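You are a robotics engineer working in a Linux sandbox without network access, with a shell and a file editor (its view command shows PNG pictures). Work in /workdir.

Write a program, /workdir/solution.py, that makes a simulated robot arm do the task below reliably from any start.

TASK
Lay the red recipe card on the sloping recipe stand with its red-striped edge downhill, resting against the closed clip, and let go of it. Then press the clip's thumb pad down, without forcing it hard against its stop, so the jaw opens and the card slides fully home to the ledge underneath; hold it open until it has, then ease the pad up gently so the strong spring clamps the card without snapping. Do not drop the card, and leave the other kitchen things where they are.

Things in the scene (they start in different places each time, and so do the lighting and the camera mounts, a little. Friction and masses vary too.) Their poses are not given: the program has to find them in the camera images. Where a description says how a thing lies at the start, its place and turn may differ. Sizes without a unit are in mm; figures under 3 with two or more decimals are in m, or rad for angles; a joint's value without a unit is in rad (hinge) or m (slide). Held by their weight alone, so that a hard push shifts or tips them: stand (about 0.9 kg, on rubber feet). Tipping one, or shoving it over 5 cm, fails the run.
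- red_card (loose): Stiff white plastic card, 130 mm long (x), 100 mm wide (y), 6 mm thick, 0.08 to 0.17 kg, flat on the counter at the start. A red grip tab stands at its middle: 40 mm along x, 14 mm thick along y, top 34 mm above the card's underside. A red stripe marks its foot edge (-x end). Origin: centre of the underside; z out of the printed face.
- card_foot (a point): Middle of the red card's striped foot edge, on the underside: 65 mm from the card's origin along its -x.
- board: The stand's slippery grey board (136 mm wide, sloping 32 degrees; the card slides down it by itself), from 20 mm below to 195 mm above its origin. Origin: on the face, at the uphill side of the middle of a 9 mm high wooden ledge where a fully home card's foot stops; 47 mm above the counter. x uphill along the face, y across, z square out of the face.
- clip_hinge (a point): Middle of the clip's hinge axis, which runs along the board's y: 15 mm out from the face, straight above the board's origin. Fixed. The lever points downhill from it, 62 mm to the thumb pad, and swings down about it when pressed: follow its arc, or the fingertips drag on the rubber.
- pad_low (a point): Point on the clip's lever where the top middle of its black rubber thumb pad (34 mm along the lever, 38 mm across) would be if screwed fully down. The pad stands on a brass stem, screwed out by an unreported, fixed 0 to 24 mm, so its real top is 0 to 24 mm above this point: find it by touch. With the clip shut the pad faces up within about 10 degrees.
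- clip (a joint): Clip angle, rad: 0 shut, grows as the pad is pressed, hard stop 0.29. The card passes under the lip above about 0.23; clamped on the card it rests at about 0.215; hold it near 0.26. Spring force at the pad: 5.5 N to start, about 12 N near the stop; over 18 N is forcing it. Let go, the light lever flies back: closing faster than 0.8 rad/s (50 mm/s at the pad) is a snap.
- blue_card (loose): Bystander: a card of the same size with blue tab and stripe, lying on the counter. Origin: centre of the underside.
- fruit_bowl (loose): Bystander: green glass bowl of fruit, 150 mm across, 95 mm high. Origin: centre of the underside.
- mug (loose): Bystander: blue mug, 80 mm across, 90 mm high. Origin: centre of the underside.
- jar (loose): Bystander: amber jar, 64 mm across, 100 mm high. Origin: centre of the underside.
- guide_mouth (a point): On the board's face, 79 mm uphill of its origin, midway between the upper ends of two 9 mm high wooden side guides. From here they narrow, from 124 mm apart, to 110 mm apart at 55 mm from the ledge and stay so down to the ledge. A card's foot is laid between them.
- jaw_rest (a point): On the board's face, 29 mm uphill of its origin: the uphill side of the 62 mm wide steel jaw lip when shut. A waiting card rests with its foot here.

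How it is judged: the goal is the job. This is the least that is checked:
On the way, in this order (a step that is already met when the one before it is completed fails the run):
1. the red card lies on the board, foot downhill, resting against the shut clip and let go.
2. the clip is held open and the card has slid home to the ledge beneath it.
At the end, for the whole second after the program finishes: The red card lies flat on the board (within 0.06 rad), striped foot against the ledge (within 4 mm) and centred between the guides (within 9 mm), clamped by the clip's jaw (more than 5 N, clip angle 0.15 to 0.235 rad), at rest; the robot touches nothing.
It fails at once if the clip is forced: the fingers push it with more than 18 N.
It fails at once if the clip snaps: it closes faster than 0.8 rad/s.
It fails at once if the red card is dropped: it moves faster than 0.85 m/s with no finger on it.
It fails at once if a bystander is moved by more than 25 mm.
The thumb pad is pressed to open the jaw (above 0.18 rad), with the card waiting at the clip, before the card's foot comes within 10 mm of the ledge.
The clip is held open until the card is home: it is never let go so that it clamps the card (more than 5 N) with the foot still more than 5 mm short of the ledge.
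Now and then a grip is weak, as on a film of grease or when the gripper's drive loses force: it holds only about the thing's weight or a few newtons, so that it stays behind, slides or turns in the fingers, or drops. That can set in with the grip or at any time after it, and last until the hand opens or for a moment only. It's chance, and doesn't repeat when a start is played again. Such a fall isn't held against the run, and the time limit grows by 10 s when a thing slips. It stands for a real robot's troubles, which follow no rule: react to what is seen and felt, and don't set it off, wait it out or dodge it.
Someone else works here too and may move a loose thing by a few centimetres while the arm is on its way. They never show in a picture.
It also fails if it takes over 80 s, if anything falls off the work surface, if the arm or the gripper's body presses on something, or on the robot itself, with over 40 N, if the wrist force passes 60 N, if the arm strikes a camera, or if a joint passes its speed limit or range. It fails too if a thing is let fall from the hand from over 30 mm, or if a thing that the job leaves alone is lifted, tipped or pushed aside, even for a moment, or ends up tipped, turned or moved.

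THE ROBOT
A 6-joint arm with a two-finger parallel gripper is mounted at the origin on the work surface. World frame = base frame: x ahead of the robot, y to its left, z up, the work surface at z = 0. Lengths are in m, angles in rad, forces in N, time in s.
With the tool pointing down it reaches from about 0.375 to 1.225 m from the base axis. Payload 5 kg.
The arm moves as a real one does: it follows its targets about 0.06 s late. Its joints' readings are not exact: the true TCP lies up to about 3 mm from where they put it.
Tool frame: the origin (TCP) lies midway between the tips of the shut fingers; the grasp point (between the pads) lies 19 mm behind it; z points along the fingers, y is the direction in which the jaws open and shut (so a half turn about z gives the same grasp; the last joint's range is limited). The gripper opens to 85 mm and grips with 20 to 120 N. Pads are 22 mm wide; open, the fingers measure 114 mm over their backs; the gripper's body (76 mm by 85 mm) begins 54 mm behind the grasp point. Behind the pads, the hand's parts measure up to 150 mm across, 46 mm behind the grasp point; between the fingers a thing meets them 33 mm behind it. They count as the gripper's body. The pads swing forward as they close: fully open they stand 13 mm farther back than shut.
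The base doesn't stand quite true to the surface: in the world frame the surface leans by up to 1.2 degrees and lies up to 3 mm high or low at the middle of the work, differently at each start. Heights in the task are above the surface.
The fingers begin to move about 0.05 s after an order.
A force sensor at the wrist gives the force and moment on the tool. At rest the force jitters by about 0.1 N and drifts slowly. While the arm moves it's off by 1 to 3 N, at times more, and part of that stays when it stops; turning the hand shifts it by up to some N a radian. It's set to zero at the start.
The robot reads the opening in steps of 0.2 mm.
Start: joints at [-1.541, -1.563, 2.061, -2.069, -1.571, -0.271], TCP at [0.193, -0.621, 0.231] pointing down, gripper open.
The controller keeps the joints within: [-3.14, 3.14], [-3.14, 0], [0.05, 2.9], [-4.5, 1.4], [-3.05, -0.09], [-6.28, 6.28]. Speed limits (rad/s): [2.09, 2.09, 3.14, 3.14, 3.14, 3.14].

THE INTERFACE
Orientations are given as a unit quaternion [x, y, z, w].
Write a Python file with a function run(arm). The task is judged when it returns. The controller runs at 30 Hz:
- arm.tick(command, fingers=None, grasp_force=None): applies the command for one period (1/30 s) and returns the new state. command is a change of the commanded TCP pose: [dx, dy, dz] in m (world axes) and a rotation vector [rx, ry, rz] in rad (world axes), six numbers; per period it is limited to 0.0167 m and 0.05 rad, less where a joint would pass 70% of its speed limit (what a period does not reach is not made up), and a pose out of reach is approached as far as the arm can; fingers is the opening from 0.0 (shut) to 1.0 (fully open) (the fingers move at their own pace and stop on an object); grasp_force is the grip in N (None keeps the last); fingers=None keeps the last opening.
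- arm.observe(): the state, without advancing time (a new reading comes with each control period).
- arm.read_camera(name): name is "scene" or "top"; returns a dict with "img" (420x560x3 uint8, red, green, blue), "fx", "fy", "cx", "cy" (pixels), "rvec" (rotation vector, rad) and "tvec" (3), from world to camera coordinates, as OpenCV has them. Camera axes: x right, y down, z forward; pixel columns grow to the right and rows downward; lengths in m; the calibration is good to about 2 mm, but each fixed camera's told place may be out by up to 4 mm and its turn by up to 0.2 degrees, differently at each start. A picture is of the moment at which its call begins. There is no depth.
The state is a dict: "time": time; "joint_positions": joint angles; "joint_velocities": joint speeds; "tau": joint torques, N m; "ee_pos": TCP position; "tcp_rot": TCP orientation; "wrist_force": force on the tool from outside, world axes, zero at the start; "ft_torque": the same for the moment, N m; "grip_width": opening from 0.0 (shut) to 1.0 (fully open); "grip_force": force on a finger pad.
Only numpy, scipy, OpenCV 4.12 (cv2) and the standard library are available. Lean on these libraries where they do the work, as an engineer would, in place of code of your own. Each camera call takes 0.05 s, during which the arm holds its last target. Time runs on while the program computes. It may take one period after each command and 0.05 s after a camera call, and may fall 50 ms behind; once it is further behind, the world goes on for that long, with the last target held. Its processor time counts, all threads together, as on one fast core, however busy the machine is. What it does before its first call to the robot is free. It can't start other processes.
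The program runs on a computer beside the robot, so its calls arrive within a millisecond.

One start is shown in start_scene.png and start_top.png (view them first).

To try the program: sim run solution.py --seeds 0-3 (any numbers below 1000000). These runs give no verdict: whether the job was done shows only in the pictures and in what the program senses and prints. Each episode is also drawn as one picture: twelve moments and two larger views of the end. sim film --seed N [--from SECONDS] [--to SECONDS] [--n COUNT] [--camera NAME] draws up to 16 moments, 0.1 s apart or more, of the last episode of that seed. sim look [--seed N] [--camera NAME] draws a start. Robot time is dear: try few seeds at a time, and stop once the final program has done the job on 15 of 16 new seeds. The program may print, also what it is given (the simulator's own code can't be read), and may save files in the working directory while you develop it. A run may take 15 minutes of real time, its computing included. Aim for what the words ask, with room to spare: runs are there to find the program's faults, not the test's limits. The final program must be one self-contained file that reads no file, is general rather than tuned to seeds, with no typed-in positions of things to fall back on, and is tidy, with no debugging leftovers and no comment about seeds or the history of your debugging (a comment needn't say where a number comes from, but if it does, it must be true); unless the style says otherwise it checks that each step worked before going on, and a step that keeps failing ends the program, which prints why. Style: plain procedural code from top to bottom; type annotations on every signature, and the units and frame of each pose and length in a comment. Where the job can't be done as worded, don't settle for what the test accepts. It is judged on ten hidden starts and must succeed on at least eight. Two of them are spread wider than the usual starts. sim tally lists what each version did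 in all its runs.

View /workdir/start_scene.png

View /workdir/start_top.png

```bash
cd /workdir; ls -la; sim --help; nproc; python3 -V
```

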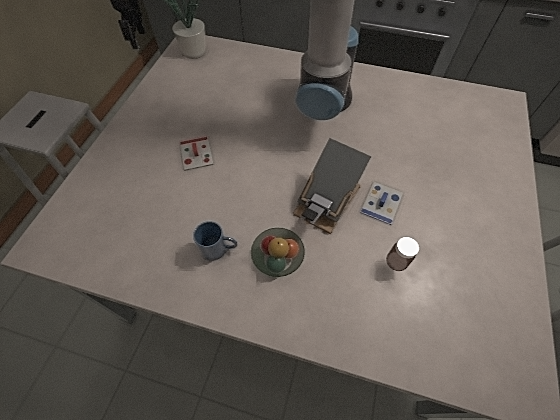

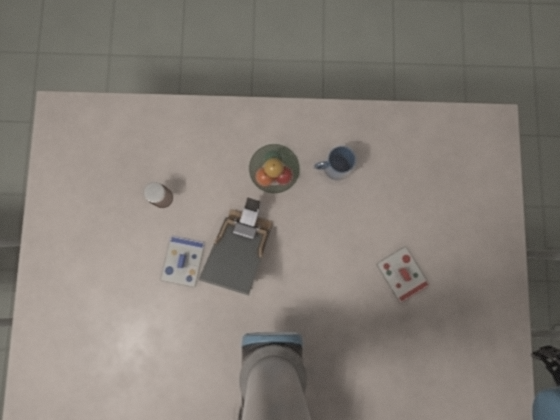

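```text
total 576
drwxr-xr-x  3 agent agent   4096 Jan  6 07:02 .
drwxr-xr-x 23 root  root    4096 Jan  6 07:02 ..
drwxr-xr-x  2 agent agent   4096 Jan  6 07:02 pics
-rw-r--r--  1 agent agent 321550 Jan  1  1970 start_scene.png
-rw-r--r--  1 agent agent 251617 Jan  1  1970 start_top.png
usage: sim [-h] {run,look,film,tally} ...

positional arguments:
  {run,look,film,tally}

options:
  -h, --help            show this help message and exit
4
Python 3.13.15
```

```bash
cd /workdir; for c in run look film tally; do sim $c --help; done; ls pics; time sim look --seed 1; ls -la . pics; python3 -c "import matplotlib, PIL"
```

```text
usage: sim run [-h] [--seeds SEEDS] [--film] program

positional arguments:
  program

options:
  -h, --help     show this help message and exit
  --seeds SEEDS
  --film
usage: sim look [-h] [--seed SEED] [--camera CAMERA]

options:
  -h, --help       show this help message and exit
  --seed SEED
  --camera CAMERA
usage: sim film [-h] [--seed SEED] [--from START] [--to STOP] [--n N]
                [--camera CAMERA]

options:
  -h, --help       show this help message and exit
  --seed SEED
  --from START
  --to STOP
  --n N
  --camera CAMERA
usage: sim tally [-h] [program]

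positional arguments:
  program

options:
  -h, --help  show this help message and exit
picture: /workdir/pics/look_1.png
.:
total 576
drwxr-xr-x  3 agent agent   4096 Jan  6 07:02 .
drwxr-xr-x 23 root  root    4096 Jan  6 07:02 ..
drwxr-xr-x  2 agent agent   4096 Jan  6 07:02 pics
-rw-r--r--  1 agent agent 321550 Jan  1  1970 start_scene.png
-rw-r--r--  1 agent agent 251617 Jan  1  1970 start_top.png

pics:
total 320
drwxr-xr-x 2 agent agent   4096 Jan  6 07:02 .
drwxr-xr-x 3 agent agent   4096 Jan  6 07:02 ..
-rw-r--r-- 1 agent agent 318714 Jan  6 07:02 look_1.png

real	0m2.861s
user	0m0.046s
sys	0m0.000s
Traceback (most recent call last):
  File "<string>", line 1, in <module>
    import matplotlib, PIL
ModuleNotFoundError: No module named 'matplotlib'
```

```bash
cd /workdir; mkdir -p data; cat > cap.py <<'E'
import numpy as np, pickle, os, time
def run(arm):
    out={'state':arm.observe()}
    for n in ('scene','top'):
        out[n]=[arm.read_camera(n) for _ in range(4)]
    k=len(os.listdir('data'))
    pickle.dump(out,open('data/c%d_%d.pkl'%(k,os.getpid()),'wb'))
    print(k,out['state'])
    for n in ('scene','top'): print({a:b for a,b in out[n][0].items() if a!='img'})
E
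time sim run cap.py --seeds 0-7; ls data pics
```

```text
seed 0: ran (1.7 s)
  peaks (forces smoothed over 0.04 s; joint_speed as a share of its limit): {'wrist_N': 0.03, 'joint_speed': 0.0}
  printed:
    3 {'time': 0.0, 'joint_positions': array([-1.54100846, -1.56330454,  2.0612162 , -2.06879671, -1.57079999,
           -0.27102215]), 'joint_velocities': array([ 0.00200526, -0.00110614, -0.00383568, -0.00144305, -0.00329706,
           -0.00017637]), 'tau': array([-3.42108497e-01, -4.13994853e+01, -4.16174016e+01, -4.14717376e+00,
           -3.30141803e-03,  5.19632526e-03]), 'ee_pos': array([ 0.19257478, -0.62082826,  0.23133852]), 'tcp_rot': array([ 8.05075756e-01, -5.93172003e-01,  2.59242140e-05,  3.60453441e-05]), 'wrist_force': array([0., 0., 0.]), 'ft_torque': array([-6.06161435e-05, -8.52888504e-04,  5.15921126e-04]), 'grip_force': 0.0, 'grip_width': 0.9992037470725995}
    {'fx': 339.93809390907455, 'fy': 339.93809390907455, 'cx': 282.7856302863028, 'cy': 212.56282363547396, 'rvec': array([ 1.66217606,  2.18147613, -0.58712237]), 'tvec': array([ 0.14776425, -0.44675521,  1.34399481])}
    {'fx': 416.979397946116, 'fy': 416.979397946116, 'cx': 278.94585686075834, 'cy': 212.66794014202034, 'rvec': array([ 2.12810389, -2.14222833,  0.15983055]), 'tvec': array([-0.00715255,  0.60373617,  1.12882281])}
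seed 1: ran (1.7 s)
  peaks (forces smoothed over 0.04 s; joint_speed as a share of its limit): {'wrist_N': 0.02, 'joint_speed': 0.0}
  printed:
    0 {'time': 0.0, 'joint_positions': array([-1.54099813, -1.56329509,  2.06120183, -2.068807  , -1.57079704,
           -0.27099487]), 'joint_velocities': array([-0.00037109,  0.00078755, -0.0038252 ,  0.00023736,  0.00313446,
            0.00306965]), 'tau': array([ 7.55828779e-01, -4.22904526e+01, -4.13426733e+01, -4.12075594e+00,
            4.54610546e-02,  1.23926231e-02]), 'ee_pos': array([ 0.1925824 , -0.62083778,  0.23134277]), 'tcp_rot': array([ 8.05070729e-01, -5.93178826e-01,  3.17763000e-05,  4.11182819e-05]), 'wrist_force': array([0., 0., 0.]), 'ft_torque': array([0.00988546, 0.00658993, 0.00372495]), 'grip_force': 0.0, 'grip_width': 0.9992037470725995}
    {'fx': 339.93809390907455, 'fy': 339.93809390907455, 'cx': 282.7856302863028, 'cy': 212.56282363547396, 'rvec': array([ 1.71167421,  2.10250389, -0.60855131]), 'tvec': array([ 0.10265882, -0.44945859,  1.32663284])}
    {'fx': 416.979397946116, 'fy': 416.979397946116, 'cx': 278.94585686075834, 'cy': 212.66794014202034, 'rvec': array([ 2.12168712, -2.16481086,  0.16165863]), 'tvec': array([0.01408681, 0.60312083, 1.15521248])}
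seed 2: ran (1.7 s)
  peaks (forces smoothed over 0.04 s; joint_speed as a share of its limit): {'wrist_N': 0.02, 'joint_speed': 0.0}
  printed:
    1 {'time': 0.0, 'joint_positions': array([-1.5409842 , -1.56329469,  2.06120835, -2.06879773, -1.57080839,
           -0.27098646]), 'joint_velocities': array([-0.00150831, -0.00178418,  0.00276368,  0.00108904,  0.00220026,
           -0.0028518 ]), 'tau': array([-5.99314946e-01, -4.12329785e+01, -4.16758016e+01, -4.15294321e+00,
           -1.03546083e-02, -9.73980942e-03]), 'ee_pos': array([ 0.19258756, -0.62082886,  0.23133736]), 'tcp_rot': array([ 8.05072365e-01, -5.93176605e-01,  2.23168932e-05,  3.82519411e-05]), 'wrist_force': array([0., 0., 0.]), 'ft_torque': array([-0.00015175,  0.00143614,  0.00108299]), 'grip_force': 0.0, 'grip_width': 0.9992037470725995}
    {'fx': 339.93809390907455, 'fy': 339.93809390907455, 'cx': 282.7856302863028, 'cy': 212.56282363547396, 'rvec': array([ 1.66184085,  2.18591106, -0.61170041]), 'tvec': array([ 0.17109258, -0.45703129,  1.34225536])}
    {'fx': 416.979397946116, 'fy': 416.979397946116, 'cx': 278.94585686075834, 'cy': 212.66794014202034, 'rvec': array([ 2.15808057, -2.12412386,  0.19070619]), 'tvec': array([-0.01980951,  0.60496334,  1.14783562])}
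seed 3: ran (1.7 s)
  peaks (forces smoothed over 0.04 s; joint_speed as a share of its limit): {'wrist_N': 0.05, 'joint_speed': 0.0}
  printed:
    2 {'time': 0.0, 'joint_positions': array([-1.5409943 , -1.5632966 ,  2.06119817, -2.06879886, -1.57078317,
           -0.27100007]), 'joint_velocities': array([-0.00177124,  0.00193721,  0.00012451,  0.00201299, -0.00151004,
           -0.00172338]), 'tau': array([-1.00250344e+00, -4.18886876e+01, -4.14809071e+01, -4.11959277e+00,
           -3.70320482e-02, -2.06528660e-03]), 'ee_pos': array([ 0.19258878, -0.62083655,  0.23134502]), 'tcp_rot': array([ 8.05073405e-01, -5.93175193e-01,  3.63246447e-05,  3.56753056e-05]), 'wrist_force': array([0., 0., 0.]), 'ft_torque': array([-0.00778228,  0.00121892,  0.00593263]), 'grip_force': 0.0, 'grip_width': 0.9992037470725995}
    {'fx': 339.93809390907455, 'fy': 339.93809390907455, 'cx': 282.7856302863028, 'cy': 212.56282363547396, 'rvec': array([ 1.69474809,  2.17867544, -0.59209866]), 'tvec': array([ 0.15644632, -0.46616923,  1.33116493])}
    {'fx': 416.979397946116, 'fy': 416.979397946116, 'cx': 278.94585686075834, 'cy': 212.66794014202034, 'rvec': array([ 2.15905923, -2.11134357,  0.14630935]), 'tvec': array([0.00375297, 0.58293454, 1.15323839])}
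seed 4: ran (1.7 s)
  peaks (forces smoothed over 0.04 s; joint_speed as a share of its limit): {'wrist_N': 0.02, 'joint_speed': 0.0}
  printed:
    5 {'time': 0.0, 'joint_positions': array([-1.54099572, -1.56329464,  2.06120557, -2.06879068, -1.57079488,
           -0.27100095]), 'joint_velocities': array([-0.0007554 ,  0.00103264, -0.00153407, -0.00167432, -0.00235   ,
            0.00083318]), 'tau': array([ 6.39471154e-01, -4.25029790e+01, -4.12986982e+01, -4.11241609e+00,
            1.05324993e-02, -7.25267414e-03]), 'ee_pos': array([ 0.19258431, -0.62083049,  0.23133821]), 'tcp_rot': array([ 8.05073247e-01, -5.93175408e-01,  2.63030811e-05,  3.23822984e-05]), 'wrist_force': array([0., 0., 0.]), 'ft_torque': array([ 0.00138052, -0.00258202,  0.0120826 ]), 'grip_force': 0.0, 'grip_width': 0.9992037470725995}
    {'fx': 339.93809390907455, 'fy': 339.93809390907455, 'cx': 282.7856302863028, 'cy': 212.56282363547396, 'rvec': array([ 1.68153756,  2.12529914, -0.64506127]), 'tvec': array([ 0.11328614, -0.42635638,  1.3642522 ])}
    {'fx': 416.979397946116, 'fy': 416.979397946116, 'cx': 278.94585686075834, 'cy': 212.66794014202034, 'rvec': array([ 2.14757905, -2.12141837,  0.15628498]), 'tvec': array([0.00115949, 0.60698589, 1.1584179 ])}
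seed 5: ran (1.7 s)
  peaks (forces smoothed over 0.04 s; joint_speed as a share of its limit): {'wrist_N': 0.03, 'joint_speed': 0.0}
  printed:
    4 {'time': 0.0, 'joint_positions': array([-1.5409935 , -1.56330561,  2.06120274, -2.06881473, -1.57079309,
           -0.27101395]), 'joint_velocities': array([ 0.001144  ,  0.00434553, -0.00186838, -0.00314363,  0.00177909,
           -0.00020889]), 'tau': array([-5.54430858e-01, -4.10112172e+01, -4.17673947e+01, -4.14814702e+00,
           -1.79816533e-02,  6.33426996e-03]), 'ee_pos': array([ 0.19258645, -0.62083805,  0.23134973]), 'tcp_rot': array([ 8.05077759e-01, -5.93169283e-01,  3.86803191e-05,  4.67290748e-05]), 'wrist_force': array([0., 0., 0.]), 'ft_torque': array([-0.01162818, -0.00408976, -0.00099205]), 'grip_force': 0.0, 'grip_width': 0.9992037470725995}
    {'fx': 339.93809390907455, 'fy': 339.93809390907455, 'cx': 282.7856302863028, 'cy': 212.56282363547396, 'rvec': array([ 1.64792693,  2.18710708, -0.57488997]), 'tvec': array([ 0.16427608, -0.45620341,  1.33044284])}
    {'fx': 416.979397946116, 'fy': 416.979397946116, 'cx': 278.94585686075834, 'cy': 212.66794014202034, 'rvec': array([ 2.12617263, -2.15781127,  0.1652132 ]), 'tvec': array([7.40278764e-04, 5.93880880e-01, 1.14307276e+00])}
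seed 6: ran (1.7 s)
  peaks (forces smoothed over 0.04 s; joint_speed as a share of its limit): {'wrist_N': 0.03, 'joint_speed': 0.0}
  printed:
    6 {'time': 0.0, 'joint_positions': array([-1.54100948, -1.56330728,  2.06120238, -2.06880356, -1.57081188,
           -0.27098806]), 'joint_velocities': array([-0.00199904,  0.00330887,  0.00027689, -0.00138762, -0.00072938,
            0.00101492]), 'tau': array([ 4.88674527e-01, -4.19811992e+01, -4.14533923e+01, -4.11410478e+00,
            3.96803575e-02,  5.83212229e-03]), 'ee_pos': array([ 0.19257099, -0.62083818,  0.23134965]), 'tcp_rot': array([ 8.05065340e-01, -5.93186139e-01,  2.84679223e-05,  4.89224344e-05]), 'wrist_force': array([0., 0., 0.]), 'ft_torque': array([ 0.00143825, -0.00778177,  0.00536581]), 'grip_force': 0.0, 'grip_width': 0.9992037470725995}
    {'fx': 339.93809390907455, 'fy': 339.93809390907455, 'cx': 282.7856302863028, 'cy': 212.56282363547396, 'rvec': array([ 1.69645794,  2.136767  , -0.60053674]), 'tvec': array([ 0.11870526, -0.45008307,  1.34648278])}
    {'fx': 416.979397946116, 'fy': 416.979397946116, 'cx': 278.94585686075834, 'cy': 212.66794014202034, 'rvec': array([ 2.16737112, -2.14197379,  0.13485064]), 'tvec': array([-0.01932907,  0.60909091,  1.15856137])}
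seed 7: ran (1.7 s)
  peaks (forces smoothed over 0.04 s; joint_speed as a share of its limit): {'wrist_N': 0.03, 'joint_speed': 0.0}
  printed:
    7 {'time': 0.0, 'joint_positions': array([-1.54100571, -1.56329428,  2.06120022, -2.06881861, -1.57079491,
           -0.27101042]), 'joint_velocities': array([-0.0013509 ,  0.00013075,  0.00034451,  0.0003177 ,  0.00310223,
           -0.00221167]), 'tau': array([-9.24130320e-01, -4.10644646e+01, -4.17335512e+01, -4.12654020e+00,
           -3.24955589e-02, -1.86092033e-02]), 'ee_pos': array([ 0.19257843, -0.62084353,  0.23134467]), 'tcp_rot': array([ 8.05073093e-01, -5.93175617e-01,  3.64414552e-05,  4.53484098e-05]), 'wrist_force': array([0., 0., 0.]), 'ft_torque': array([ 0.00917022, -0.00319635, -0.0084669 ]), 'grip_force': 0.0, 'grip_width': 0.9992037470725995}
    {'fx': 339.93809390907455, 'fy': 339.93809390907455, 'cx': 282.7856302863028, 'cy': 212.56282363547396, 'rvec': array([ 1.70316576,  2.16018614, -0.59055545]), 'tvec': array([ 0.15070813, -0.45854102,  1.30316138])}
    {'fx': 416.979397946116, 'fy': 416.979397946116, 'cx': 278.94585686075834, 'cy': 212.66794014202034, 'rvec': array([ 2.14146035, -2.08586103,  0.15725157]), 'tvec': array([-0.00261518,  0.59825996,  1.12437561])}
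8 run
data:
c0_935.pkl
c1_936.pkl
c2_937.pkl
c3_934.pkl
c4_2286.pkl
c5_2283.pkl
c6_2289.pkl
c7_2292.pkl

pics:
look_1.png

real	0m14.431s
user	0m0.034s
sys	0m0.017s
```

```bash
cd /workdir/data; for p in 3:0 0:1 1:2 2:3 5:4 4:5 6:6 7:7; do mv c${p%:*}_*.pkl s${p#*:}.pkl; done; cd ..; cat > v.py <<'E'
import numpy as np,pickle,cv2
for n in ('scene','top'):
    ims=[]
    for s in range(8):
        d=pickle.load(open(f'data/s{s}.pkl','rb'))
        ims.append(d[n][0]['img'][:,:,::-1])
        if s==0:
            c=d[n][0];R=cv2.Rodrigues(c['rvec'])[0];print(n,-R.T@c['tvec'],R[2])
        print(np.std(d[n][0]['img'].astype(float)-d[n][1]['img'])/1.41, d[n][0]['img'].mean((0,1)))
    ims.append(ims[0]*0)
    cv2.imwrite(f'pics/all_{n}.png',np.vstack([np.hstack(ims[i*3:i*3+3]) for i in range(3)]))
E
python3 v.py
```

View /workdir/pics/all_scene.png

View /workdir/pics/all_top.png

```text
scene [1.07759119 0.12315381 0.92270088] [-0.49824442 -0.12058874 -0.85860984]
2.5696577692590155 [98.79757653 95.11856293 90.76464286]
2.6597985904190717 [104.70547619  99.65857143  96.11235544]
2.583741181818129 [104.97988095  98.83287415  93.92298895]
2.4133683443828127 [113.28609269 107.52766156 100.13781037]
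2.705541972541798 [98.58452381 91.47801871 87.11689201]
2.7361201992054274 [98.51300595 93.98113095 89.49054422]
2.7201528370022294 [100.60491071  95.10464286  90.29495748]
2.536690918999491 [100.39758078  95.41586735  90.11682823]
top [ 0.41850323 -0.02062646  1.20963592] [ 0.15738191  0.00805751 -0.98750494]
1.3796807757438554 [132.96515731 127.20099065 120.02374575]
1.4600187407035268 [128.64838435 124.34508503 117.42789541]
1.61764720814364 [108.56818452 104.39171769 100.22394133]
1.4880073199755106 [121.10336735 116.78360544 109.09793793]
1.441117827267684 [128.8324915  121.68171344 115.40767857]
1.6133873743857918 [109.09577381 106.60426446 101.14943027]
1.6080393830244575 [117.52242347 112.99620323 106.59928571]
1.4154585956992667 [125.84141156 121.45541667 116.36021259]
```

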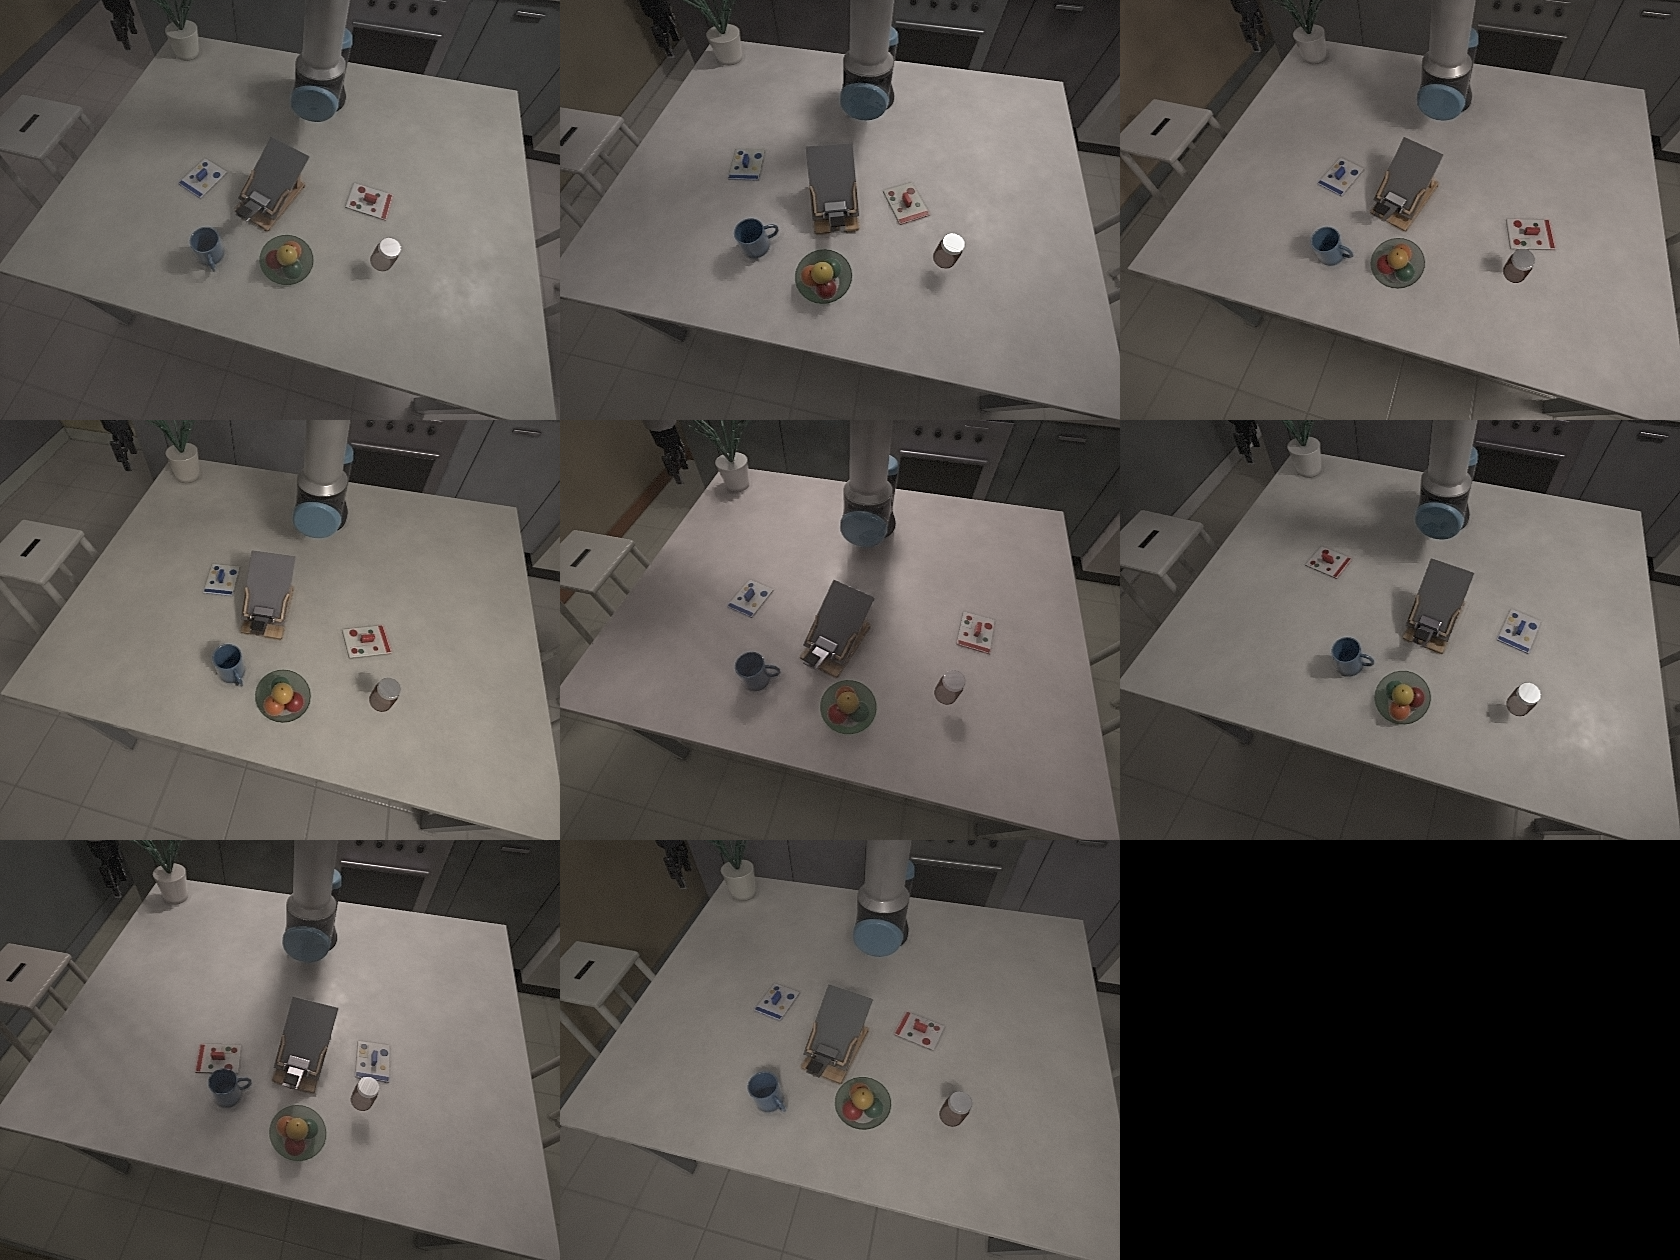

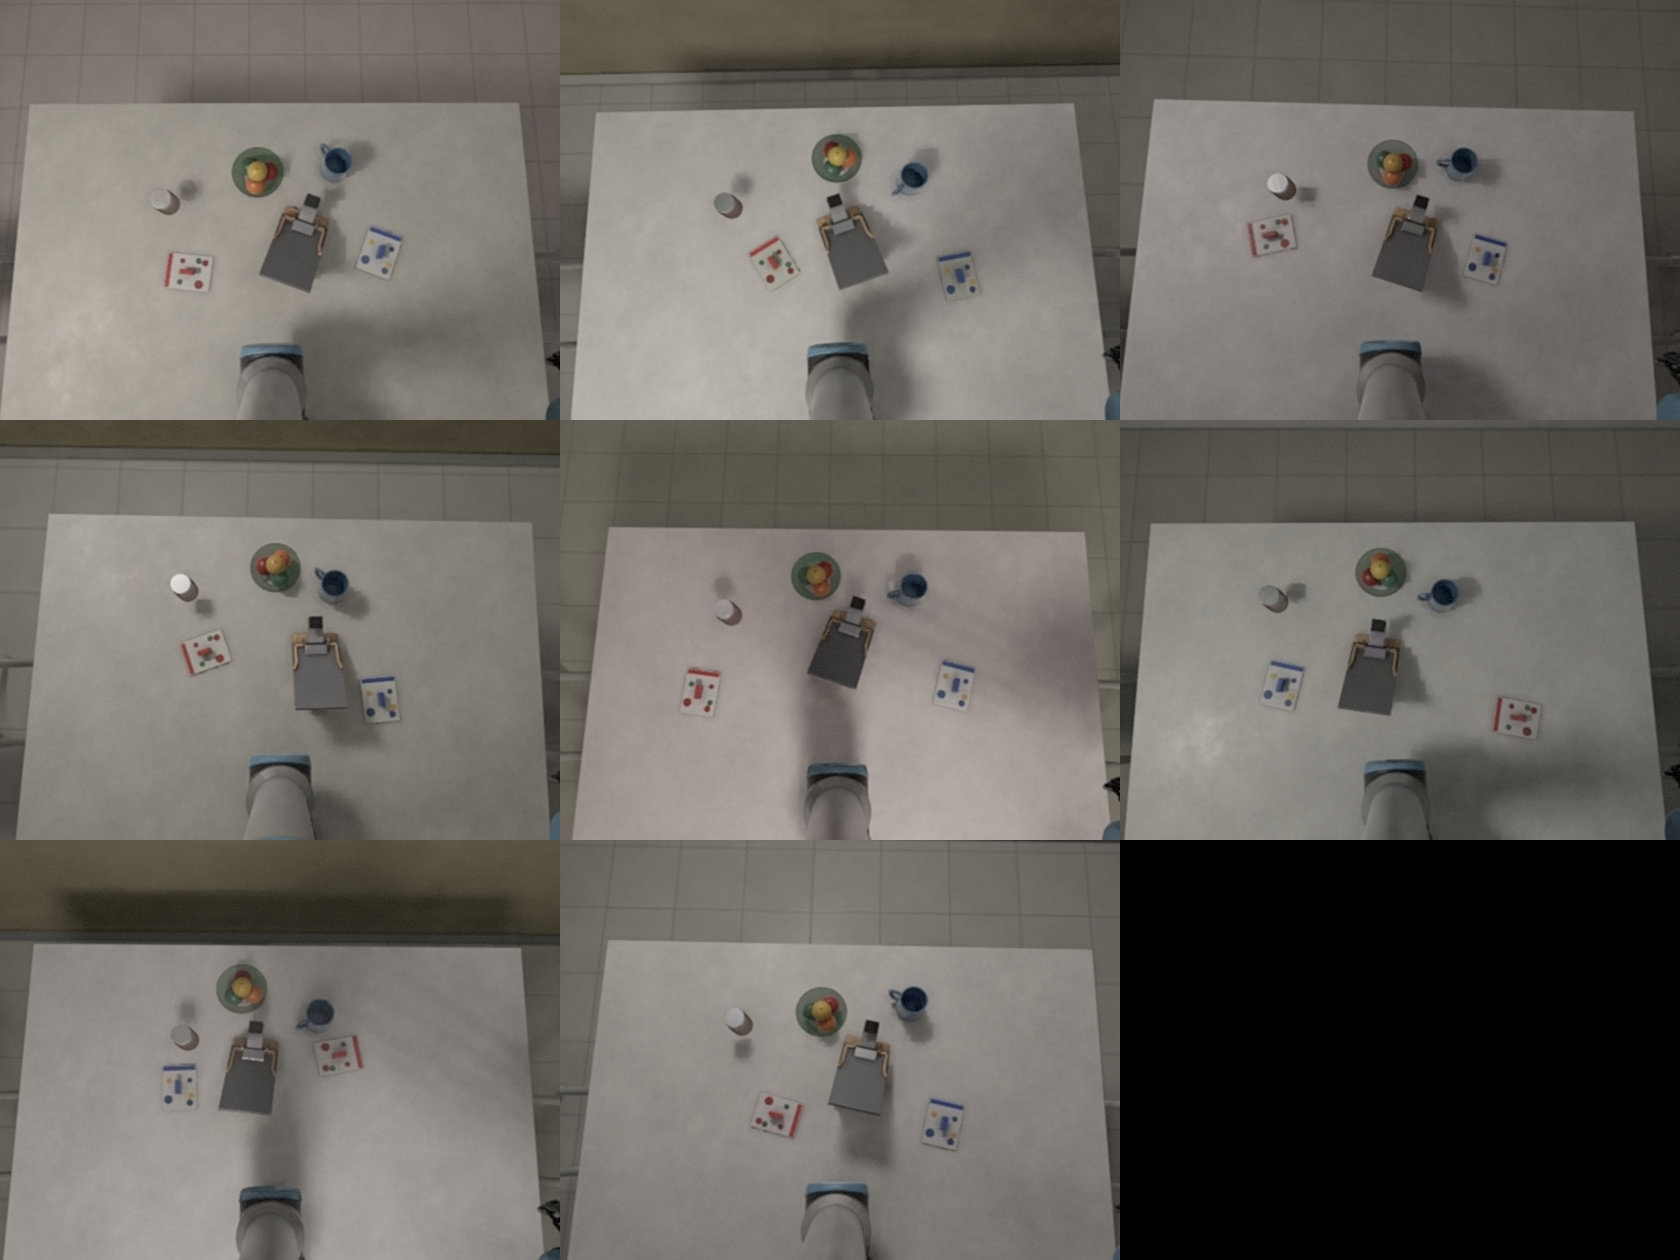

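```bash
cd /workdir; cat > v2.py <<'E'
import numpy as np,pickle,cv2
st={'scene':[(272,185),(272,185),(285,185),(268,175),(278,207),(318,185),(305,205),(275,193)],'top':[(297,242),(290,240),(285,243),(319,245),(283,222),(252,248),(250,227),(302,228)]}
cd={'scene':[(370,200),(346,202),(411,233),(366,221),(416,212),(208,142),(218,218),(360,190)],'top':[(189,272),(215,263),(152,235),(206,232),(140,272),(397,298),(338,215),(216,275)]}
for nm,T,h,z in(('st',st,55,4),('cd',cd,36,6)):
  rows=[]
  for half in (0,4):
    for n in ('scene','top'):
      ims=[]
      for s in range(half,half+4):
        d=pickle.load(open(f'data/s{s}.pkl','rb'))
        im=np.mean([c['img'] for c in d[n]],0)[:,:,::-1]; x,y=T[n][s]
        ims.append(cv2.resize(np.clip(im[y-h:y+h,x-h:x+h]*1.35,0,255).astype('u1'),None,fx=z,fy=z,interpolation=cv2.INTER_CUBIC))
      rows.append(np.hstack(ims))
  cv2.imwrite(f'pics/{nm}.png',np.vstack(rows))
E
python3 v2.py
```

View /workdir/pics/st.png

View /workdir/pics/cd.png

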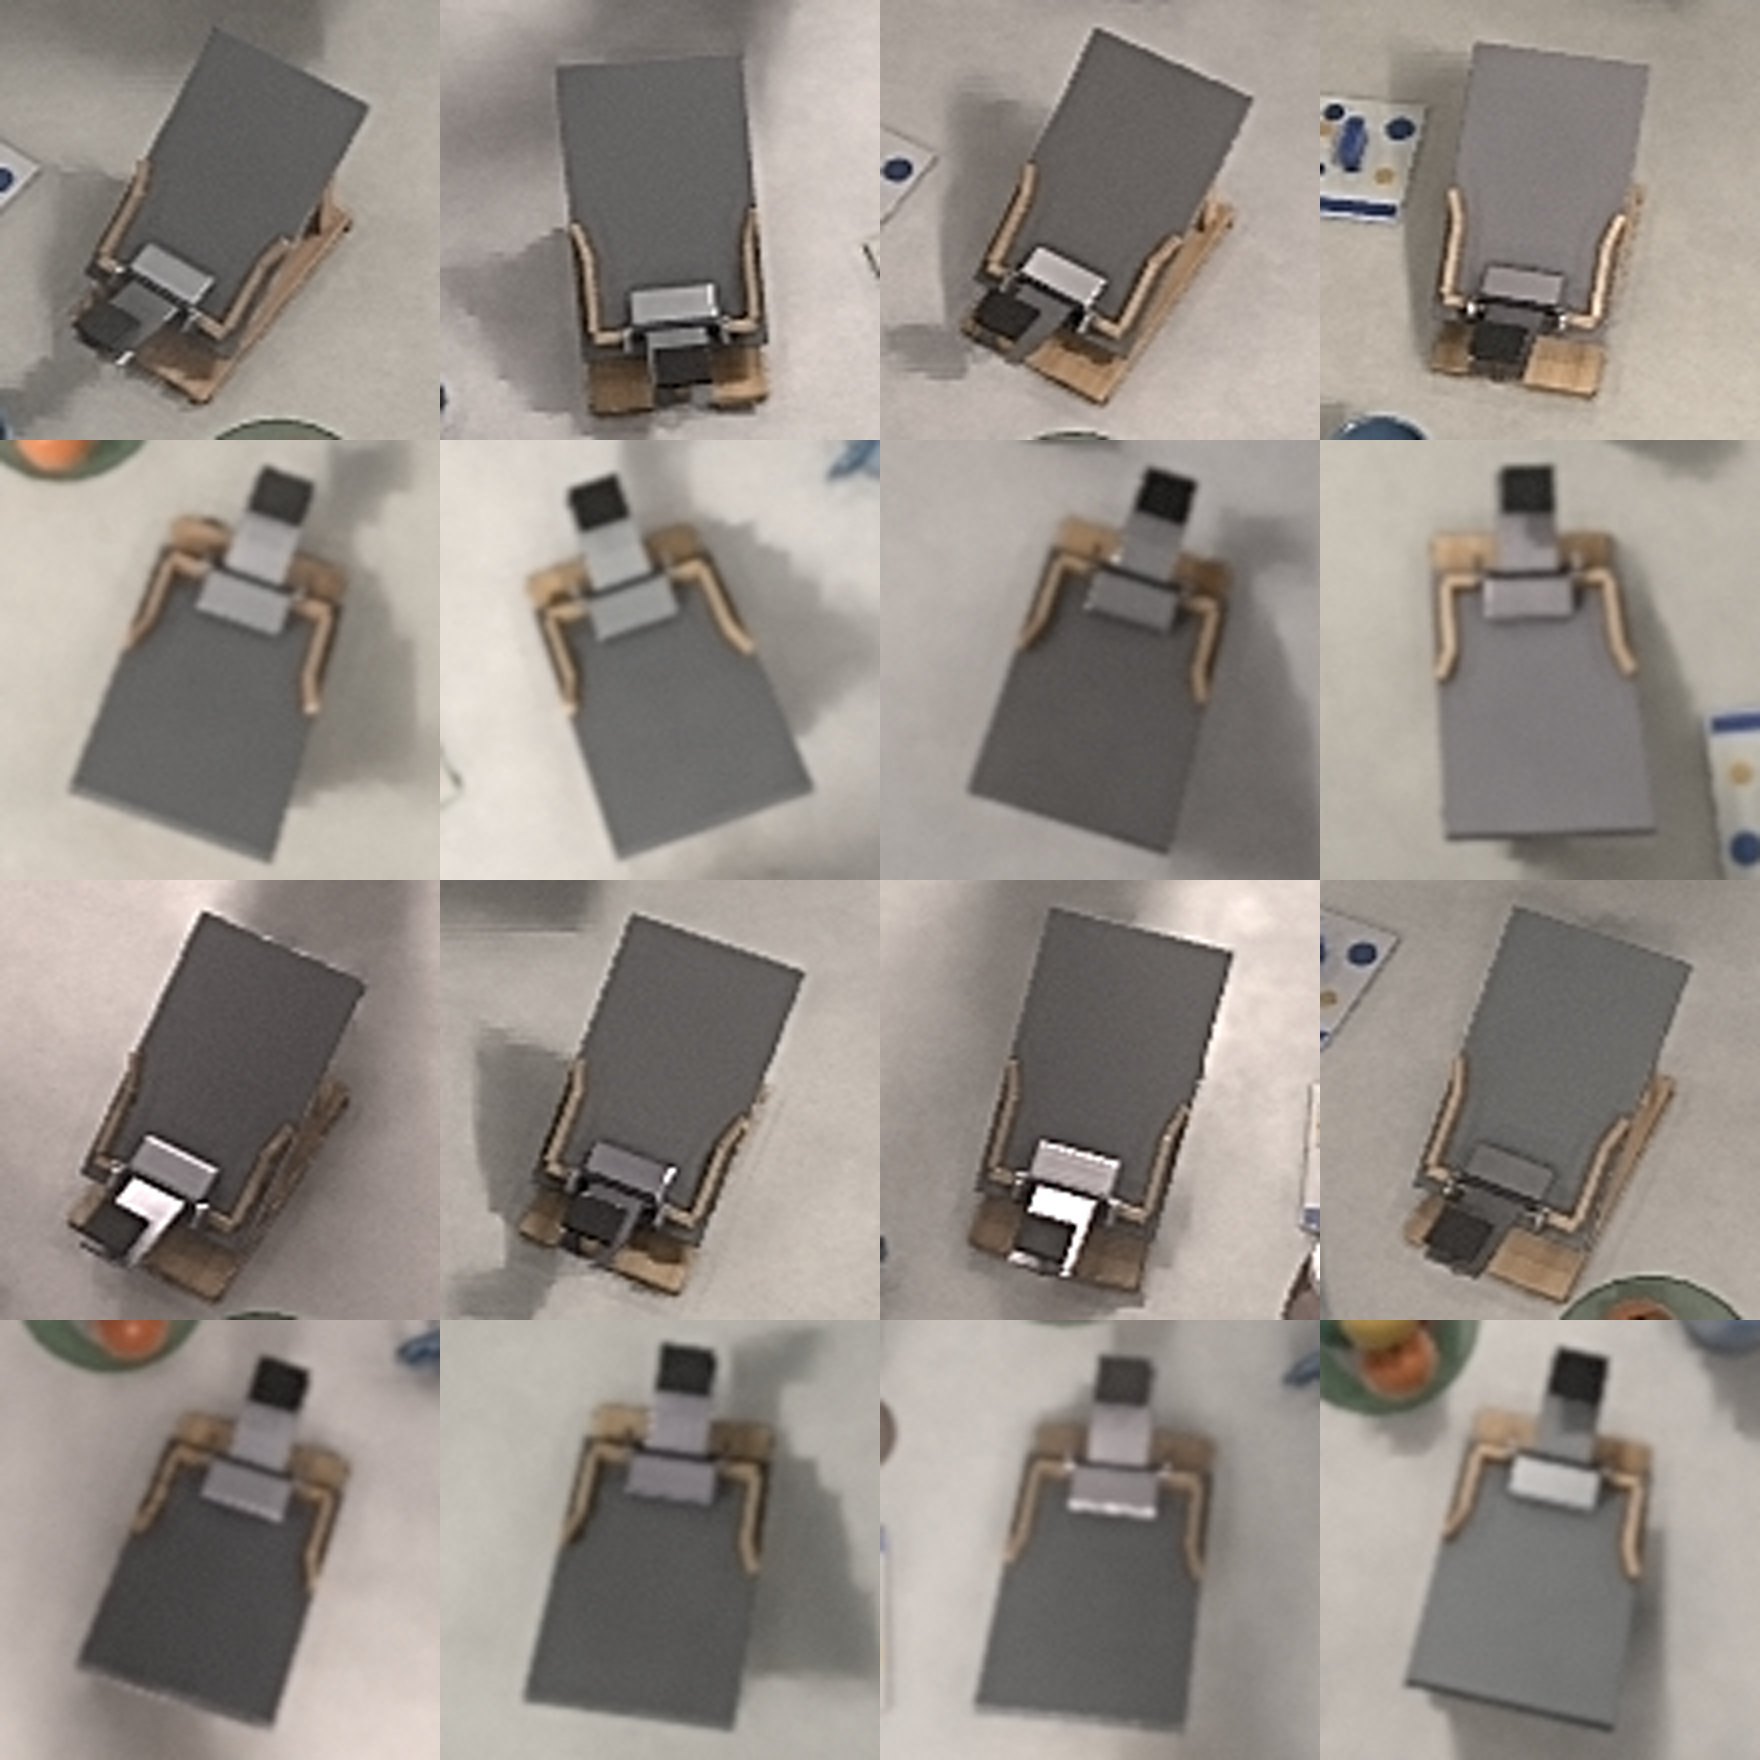

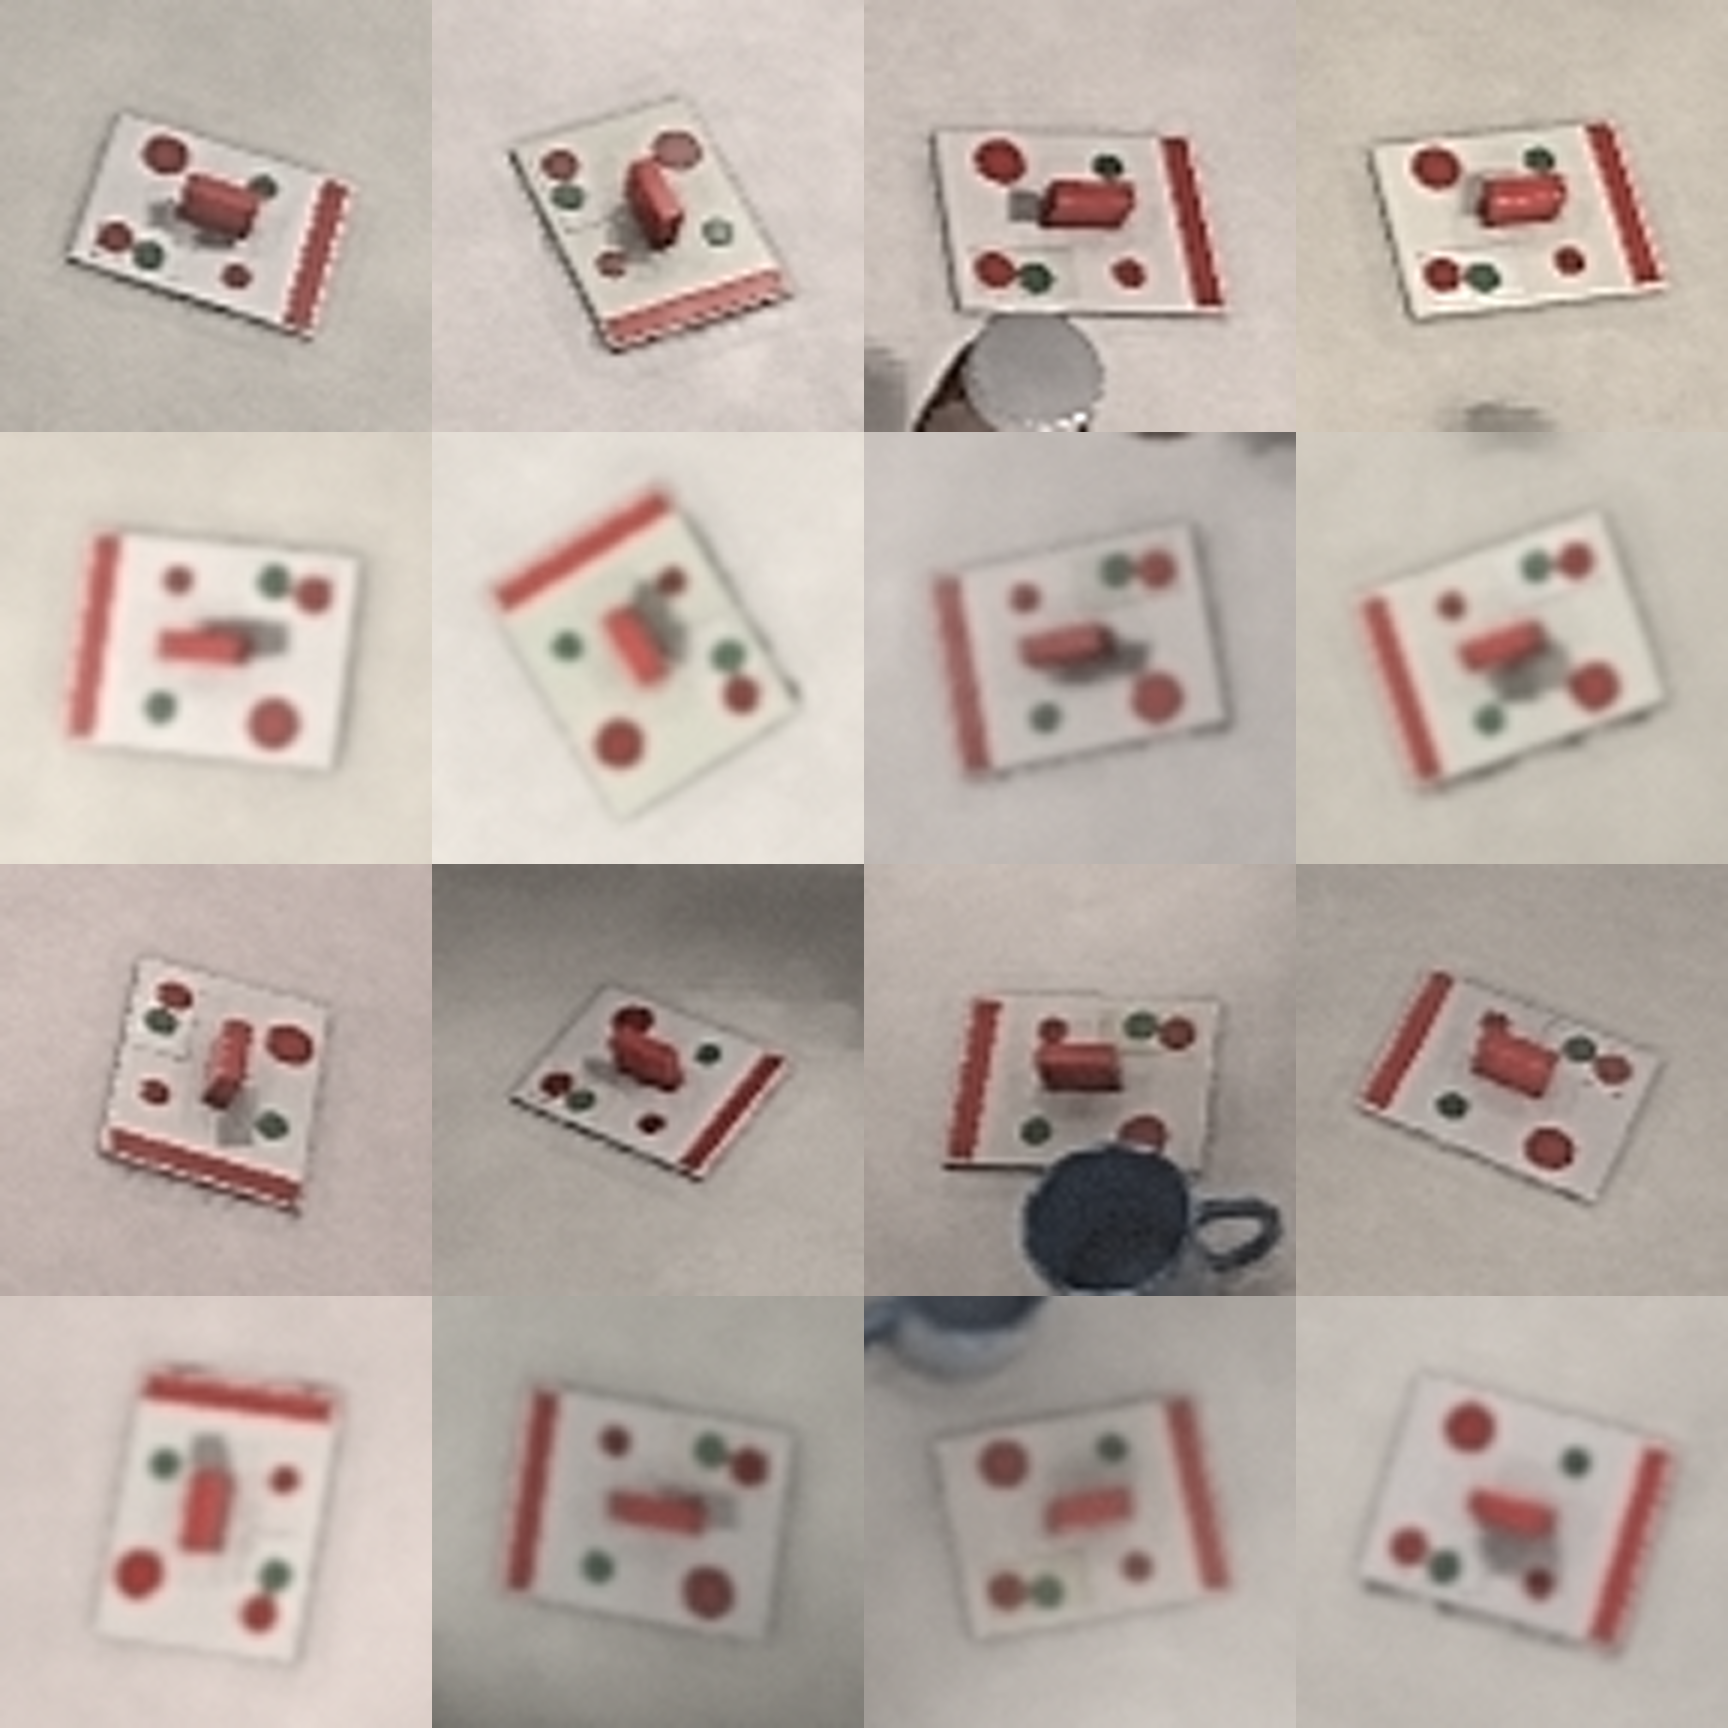

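```bash
cd /workdir; cat > meas.py <<'E'
import numpy as np,pickle,cv2
from scipy.optimize import least_squares
from scipy.spatial.transform import Rotation as Ro
from scipy.ndimage import map_coordinates as mc
st={'scene':[(272,185),(272,185),(285,185),(268,175),(278,207),(318,185),(305,205),(275,193)],'top':[(297,242),(290,240),(285,243),(319,245),(283,222),(252,248),(250,227),(302,228)]}
cd={'scene':[(370,200),(346,202),(411,233),(366,221),(416,212),(208,142),(218,218),(360,190)],'top':[(189,272),(215,263),(152,235),(206,232),(140,272),(397,298),(338,215),(216,275)]}
def load(s):
    d=pickle.load(open(f'data/s{s}.pkl','rb'));o={}
    for n in ('scene','top'):
        c=dict(d[n][0]);c['img']=np.mean([k['img'] for k in d[n]],0).astype('f4');c['R']=cv2.Rodrigues(c['rvec'])[0];o[n]=c
    return o
def proj(c,P):
    q=P@c['R'].T+c['tvec'];return np.stack([c['fx']*q[...,0]/q[...,2]+c['cx'],c['fy']*q[...,1]/q[...,2]+c['cy']],-1)
def back(c,uv,z):
    d=c['R'].T@np.array([(uv[0]-c['cx'])/c['fx'],(uv[1]-c['cy'])/c['fy'],1]);o=-c['R'].T@c['tvec'];return o+d*(z-o[2])/d[2]
def samp(im,uv): 
    return cv2.remap(im,uv[...,0].astype('f4'),uv[...,1].astype('f4'),cv2.INTER_CUBIC)
def bR(y): return Ro.from_euler('ZY',[y,-np.radians(32)]).as_matrix()
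if __name__=='__main__':
  # board top corners picked in zoom picture
  cor={'top':[((70,790-440),(271,862-440)),((619-440,860-440),(812-440,790-440)),((969-880,792-440),(1168-880,854-440)),((1447-1320,838-440),(1657-1320,830-440)),((78,1665-1320),(273,1725-1320)),((525-440,1700-1320),(733-440,1728-1320)),((976-880,1703-1320),(1183-880,1728-1320)),((1407-1320,1685-1320),(1612-1320,1728-1320))],
  'scene':[((369,105),(214,28)),((743-440,55),(557-440,69)),((1253-880,98),(1096-880,28)),((1648-1320,66),(1476-1320,43)),((365,986-880),(203,912-880)),((804-440,972-880),(632-440,913-880)),((1233-880,954-880),(1050-880,908-880)),((1692-1320,967-880),(1516-1320,907-880))]}
  pad={'top':[(282,497-440),(598-440,502-440),(1166-880,495-440),(1528-1320,490-440),(279,1383-1320),(687-440,1371-1320),(1125-880,1378-1320),(1579-1320,1375-1320)],
  'scene':[(108,326),(680-440,361),(1005-880,314),(1501-1320,338),(113,1232-880),(590-440,1214-880),(1045-880,1238-880),(1460-1320,1234-880)]}
  out={'top':[],'scene':[]}
  for s in range(8):
    C=load(s);px=lambda n,p:(np.array(p)+.5)/4-.5+np.array(st[n][s])-55
    P={}
    for n in C:
        a,b=[back(C[n],px(n,p),.1503) for p in cor[n][s]]
        y=np.arctan2(*(b-a)[1::-1])-np.pi/2
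        o=(a+b)/2-bR(y)@[.195,0,0];P[n]=(o,y)
        print(s,n,o.round(4),np.degrees(y).round(1),np.linalg.norm(a-b).round(4))
        X,Y=np.meshgrid(np.arange(-.09,.22,.0005),np.arange(-.09,.09,.0005),indexing='ij')
        out[n].append(samp(C[n]['img'],proj(C[n],np.stack([X,Y,X*0+.009],-1)@bR(y).T+o)))
    r=least_squares(lambda p:np.concatenate([proj(C[n],bR(P[n][1])@p+P[n][0])-px(n,pad[n][s]) for n in C]),[0,0,0.]);print('   pad',(r.x*1e3).round(1),r.fun.round(1))
  im=np.hstack([np.mean(out[n],0) for n in out]);im=cv2.resize(np.clip(im*1.5,0,255).astype('u1')[:,:,::-1],None,fx=2,fy=2)
  for x in range(0,310,10): cv2.line(im,(0,x*4),(8,x*4),(0,0,255));cv2.putText(im,str(x-90),(10,x*4+4),0,.4,(0,0,255))
  cv2.imwrite('pics/m.png',im)
E
python3 meas.py
```

View /workdir/pics/m.png

```text
0 scene [ 0.5578 -0.0777  0.047 ] -197.7 0.1373
0 top [ 0.5642 -0.08    0.047 ] -199.8 0.1334
   pad [-32.1   0.6  77.5] [ 0.7  0.   0.7 -0.2]
1 scene [ 0.5769 -0.0094  0.047 ] -162.1 0.1351
1 top [ 0.5664 -0.0049  0.047 ] -161.5 0.1316
   pad [-21.4   1.5  88.3] [ 0.1  0.   0.1 -0. ]
2 scene [ 0.5668 -0.0471  0.047 ] -195.6 0.1337
2 top [ 0.564  -0.0522  0.047 ] -196.2 0.1331
   pad [-20.2  -0.1  91.6] [ 0.3  0.   0.3 -0.1]
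3 scene [ 0.5497 -0.0818  0.047 ] -176.0 0.1323
3 top [ 0.5399 -0.0879  0.047 ] -176.5 0.1334
   pad [-21.3  -0.8  86.9] [-0.1 -0.  -0.1  0. ]
4 scene [ 0.6221 -0.0251  0.047 ] -198.0 0.1361
4 top [ 0.6238 -0.0211  0.047 ] -196.3 0.1326
   pad [-36.4   0.3  67.4] [-1.1 -0.  -1.1  0.3]
5 scene [0.5448 0.0579 0.047 ] -188.2 0.1346
5 top [0.5423 0.0596 0.047 ] -188.4 0.1326
   pad [-22.7   3.4  84.8] [ 0.2  0.   0.2 -0. ]
6 scene [0.6113 0.0603 0.047 ] -185.0 0.1366
6 top [0.6094 0.0562 0.047 ] -186.1 0.1334
   pad [-30.1  -2.1  76.3] [ 0.3  0.   0.3 -0.1]
7 scene [ 0.6034 -0.0575  0.047 ] -190.5 0.1351
7 top [ 0.5993 -0.0613  0.047 ] -190.2 0.132
   pad [-28.    1.5  81.1] [-0.2 -0.  -0.2  0. ]
```

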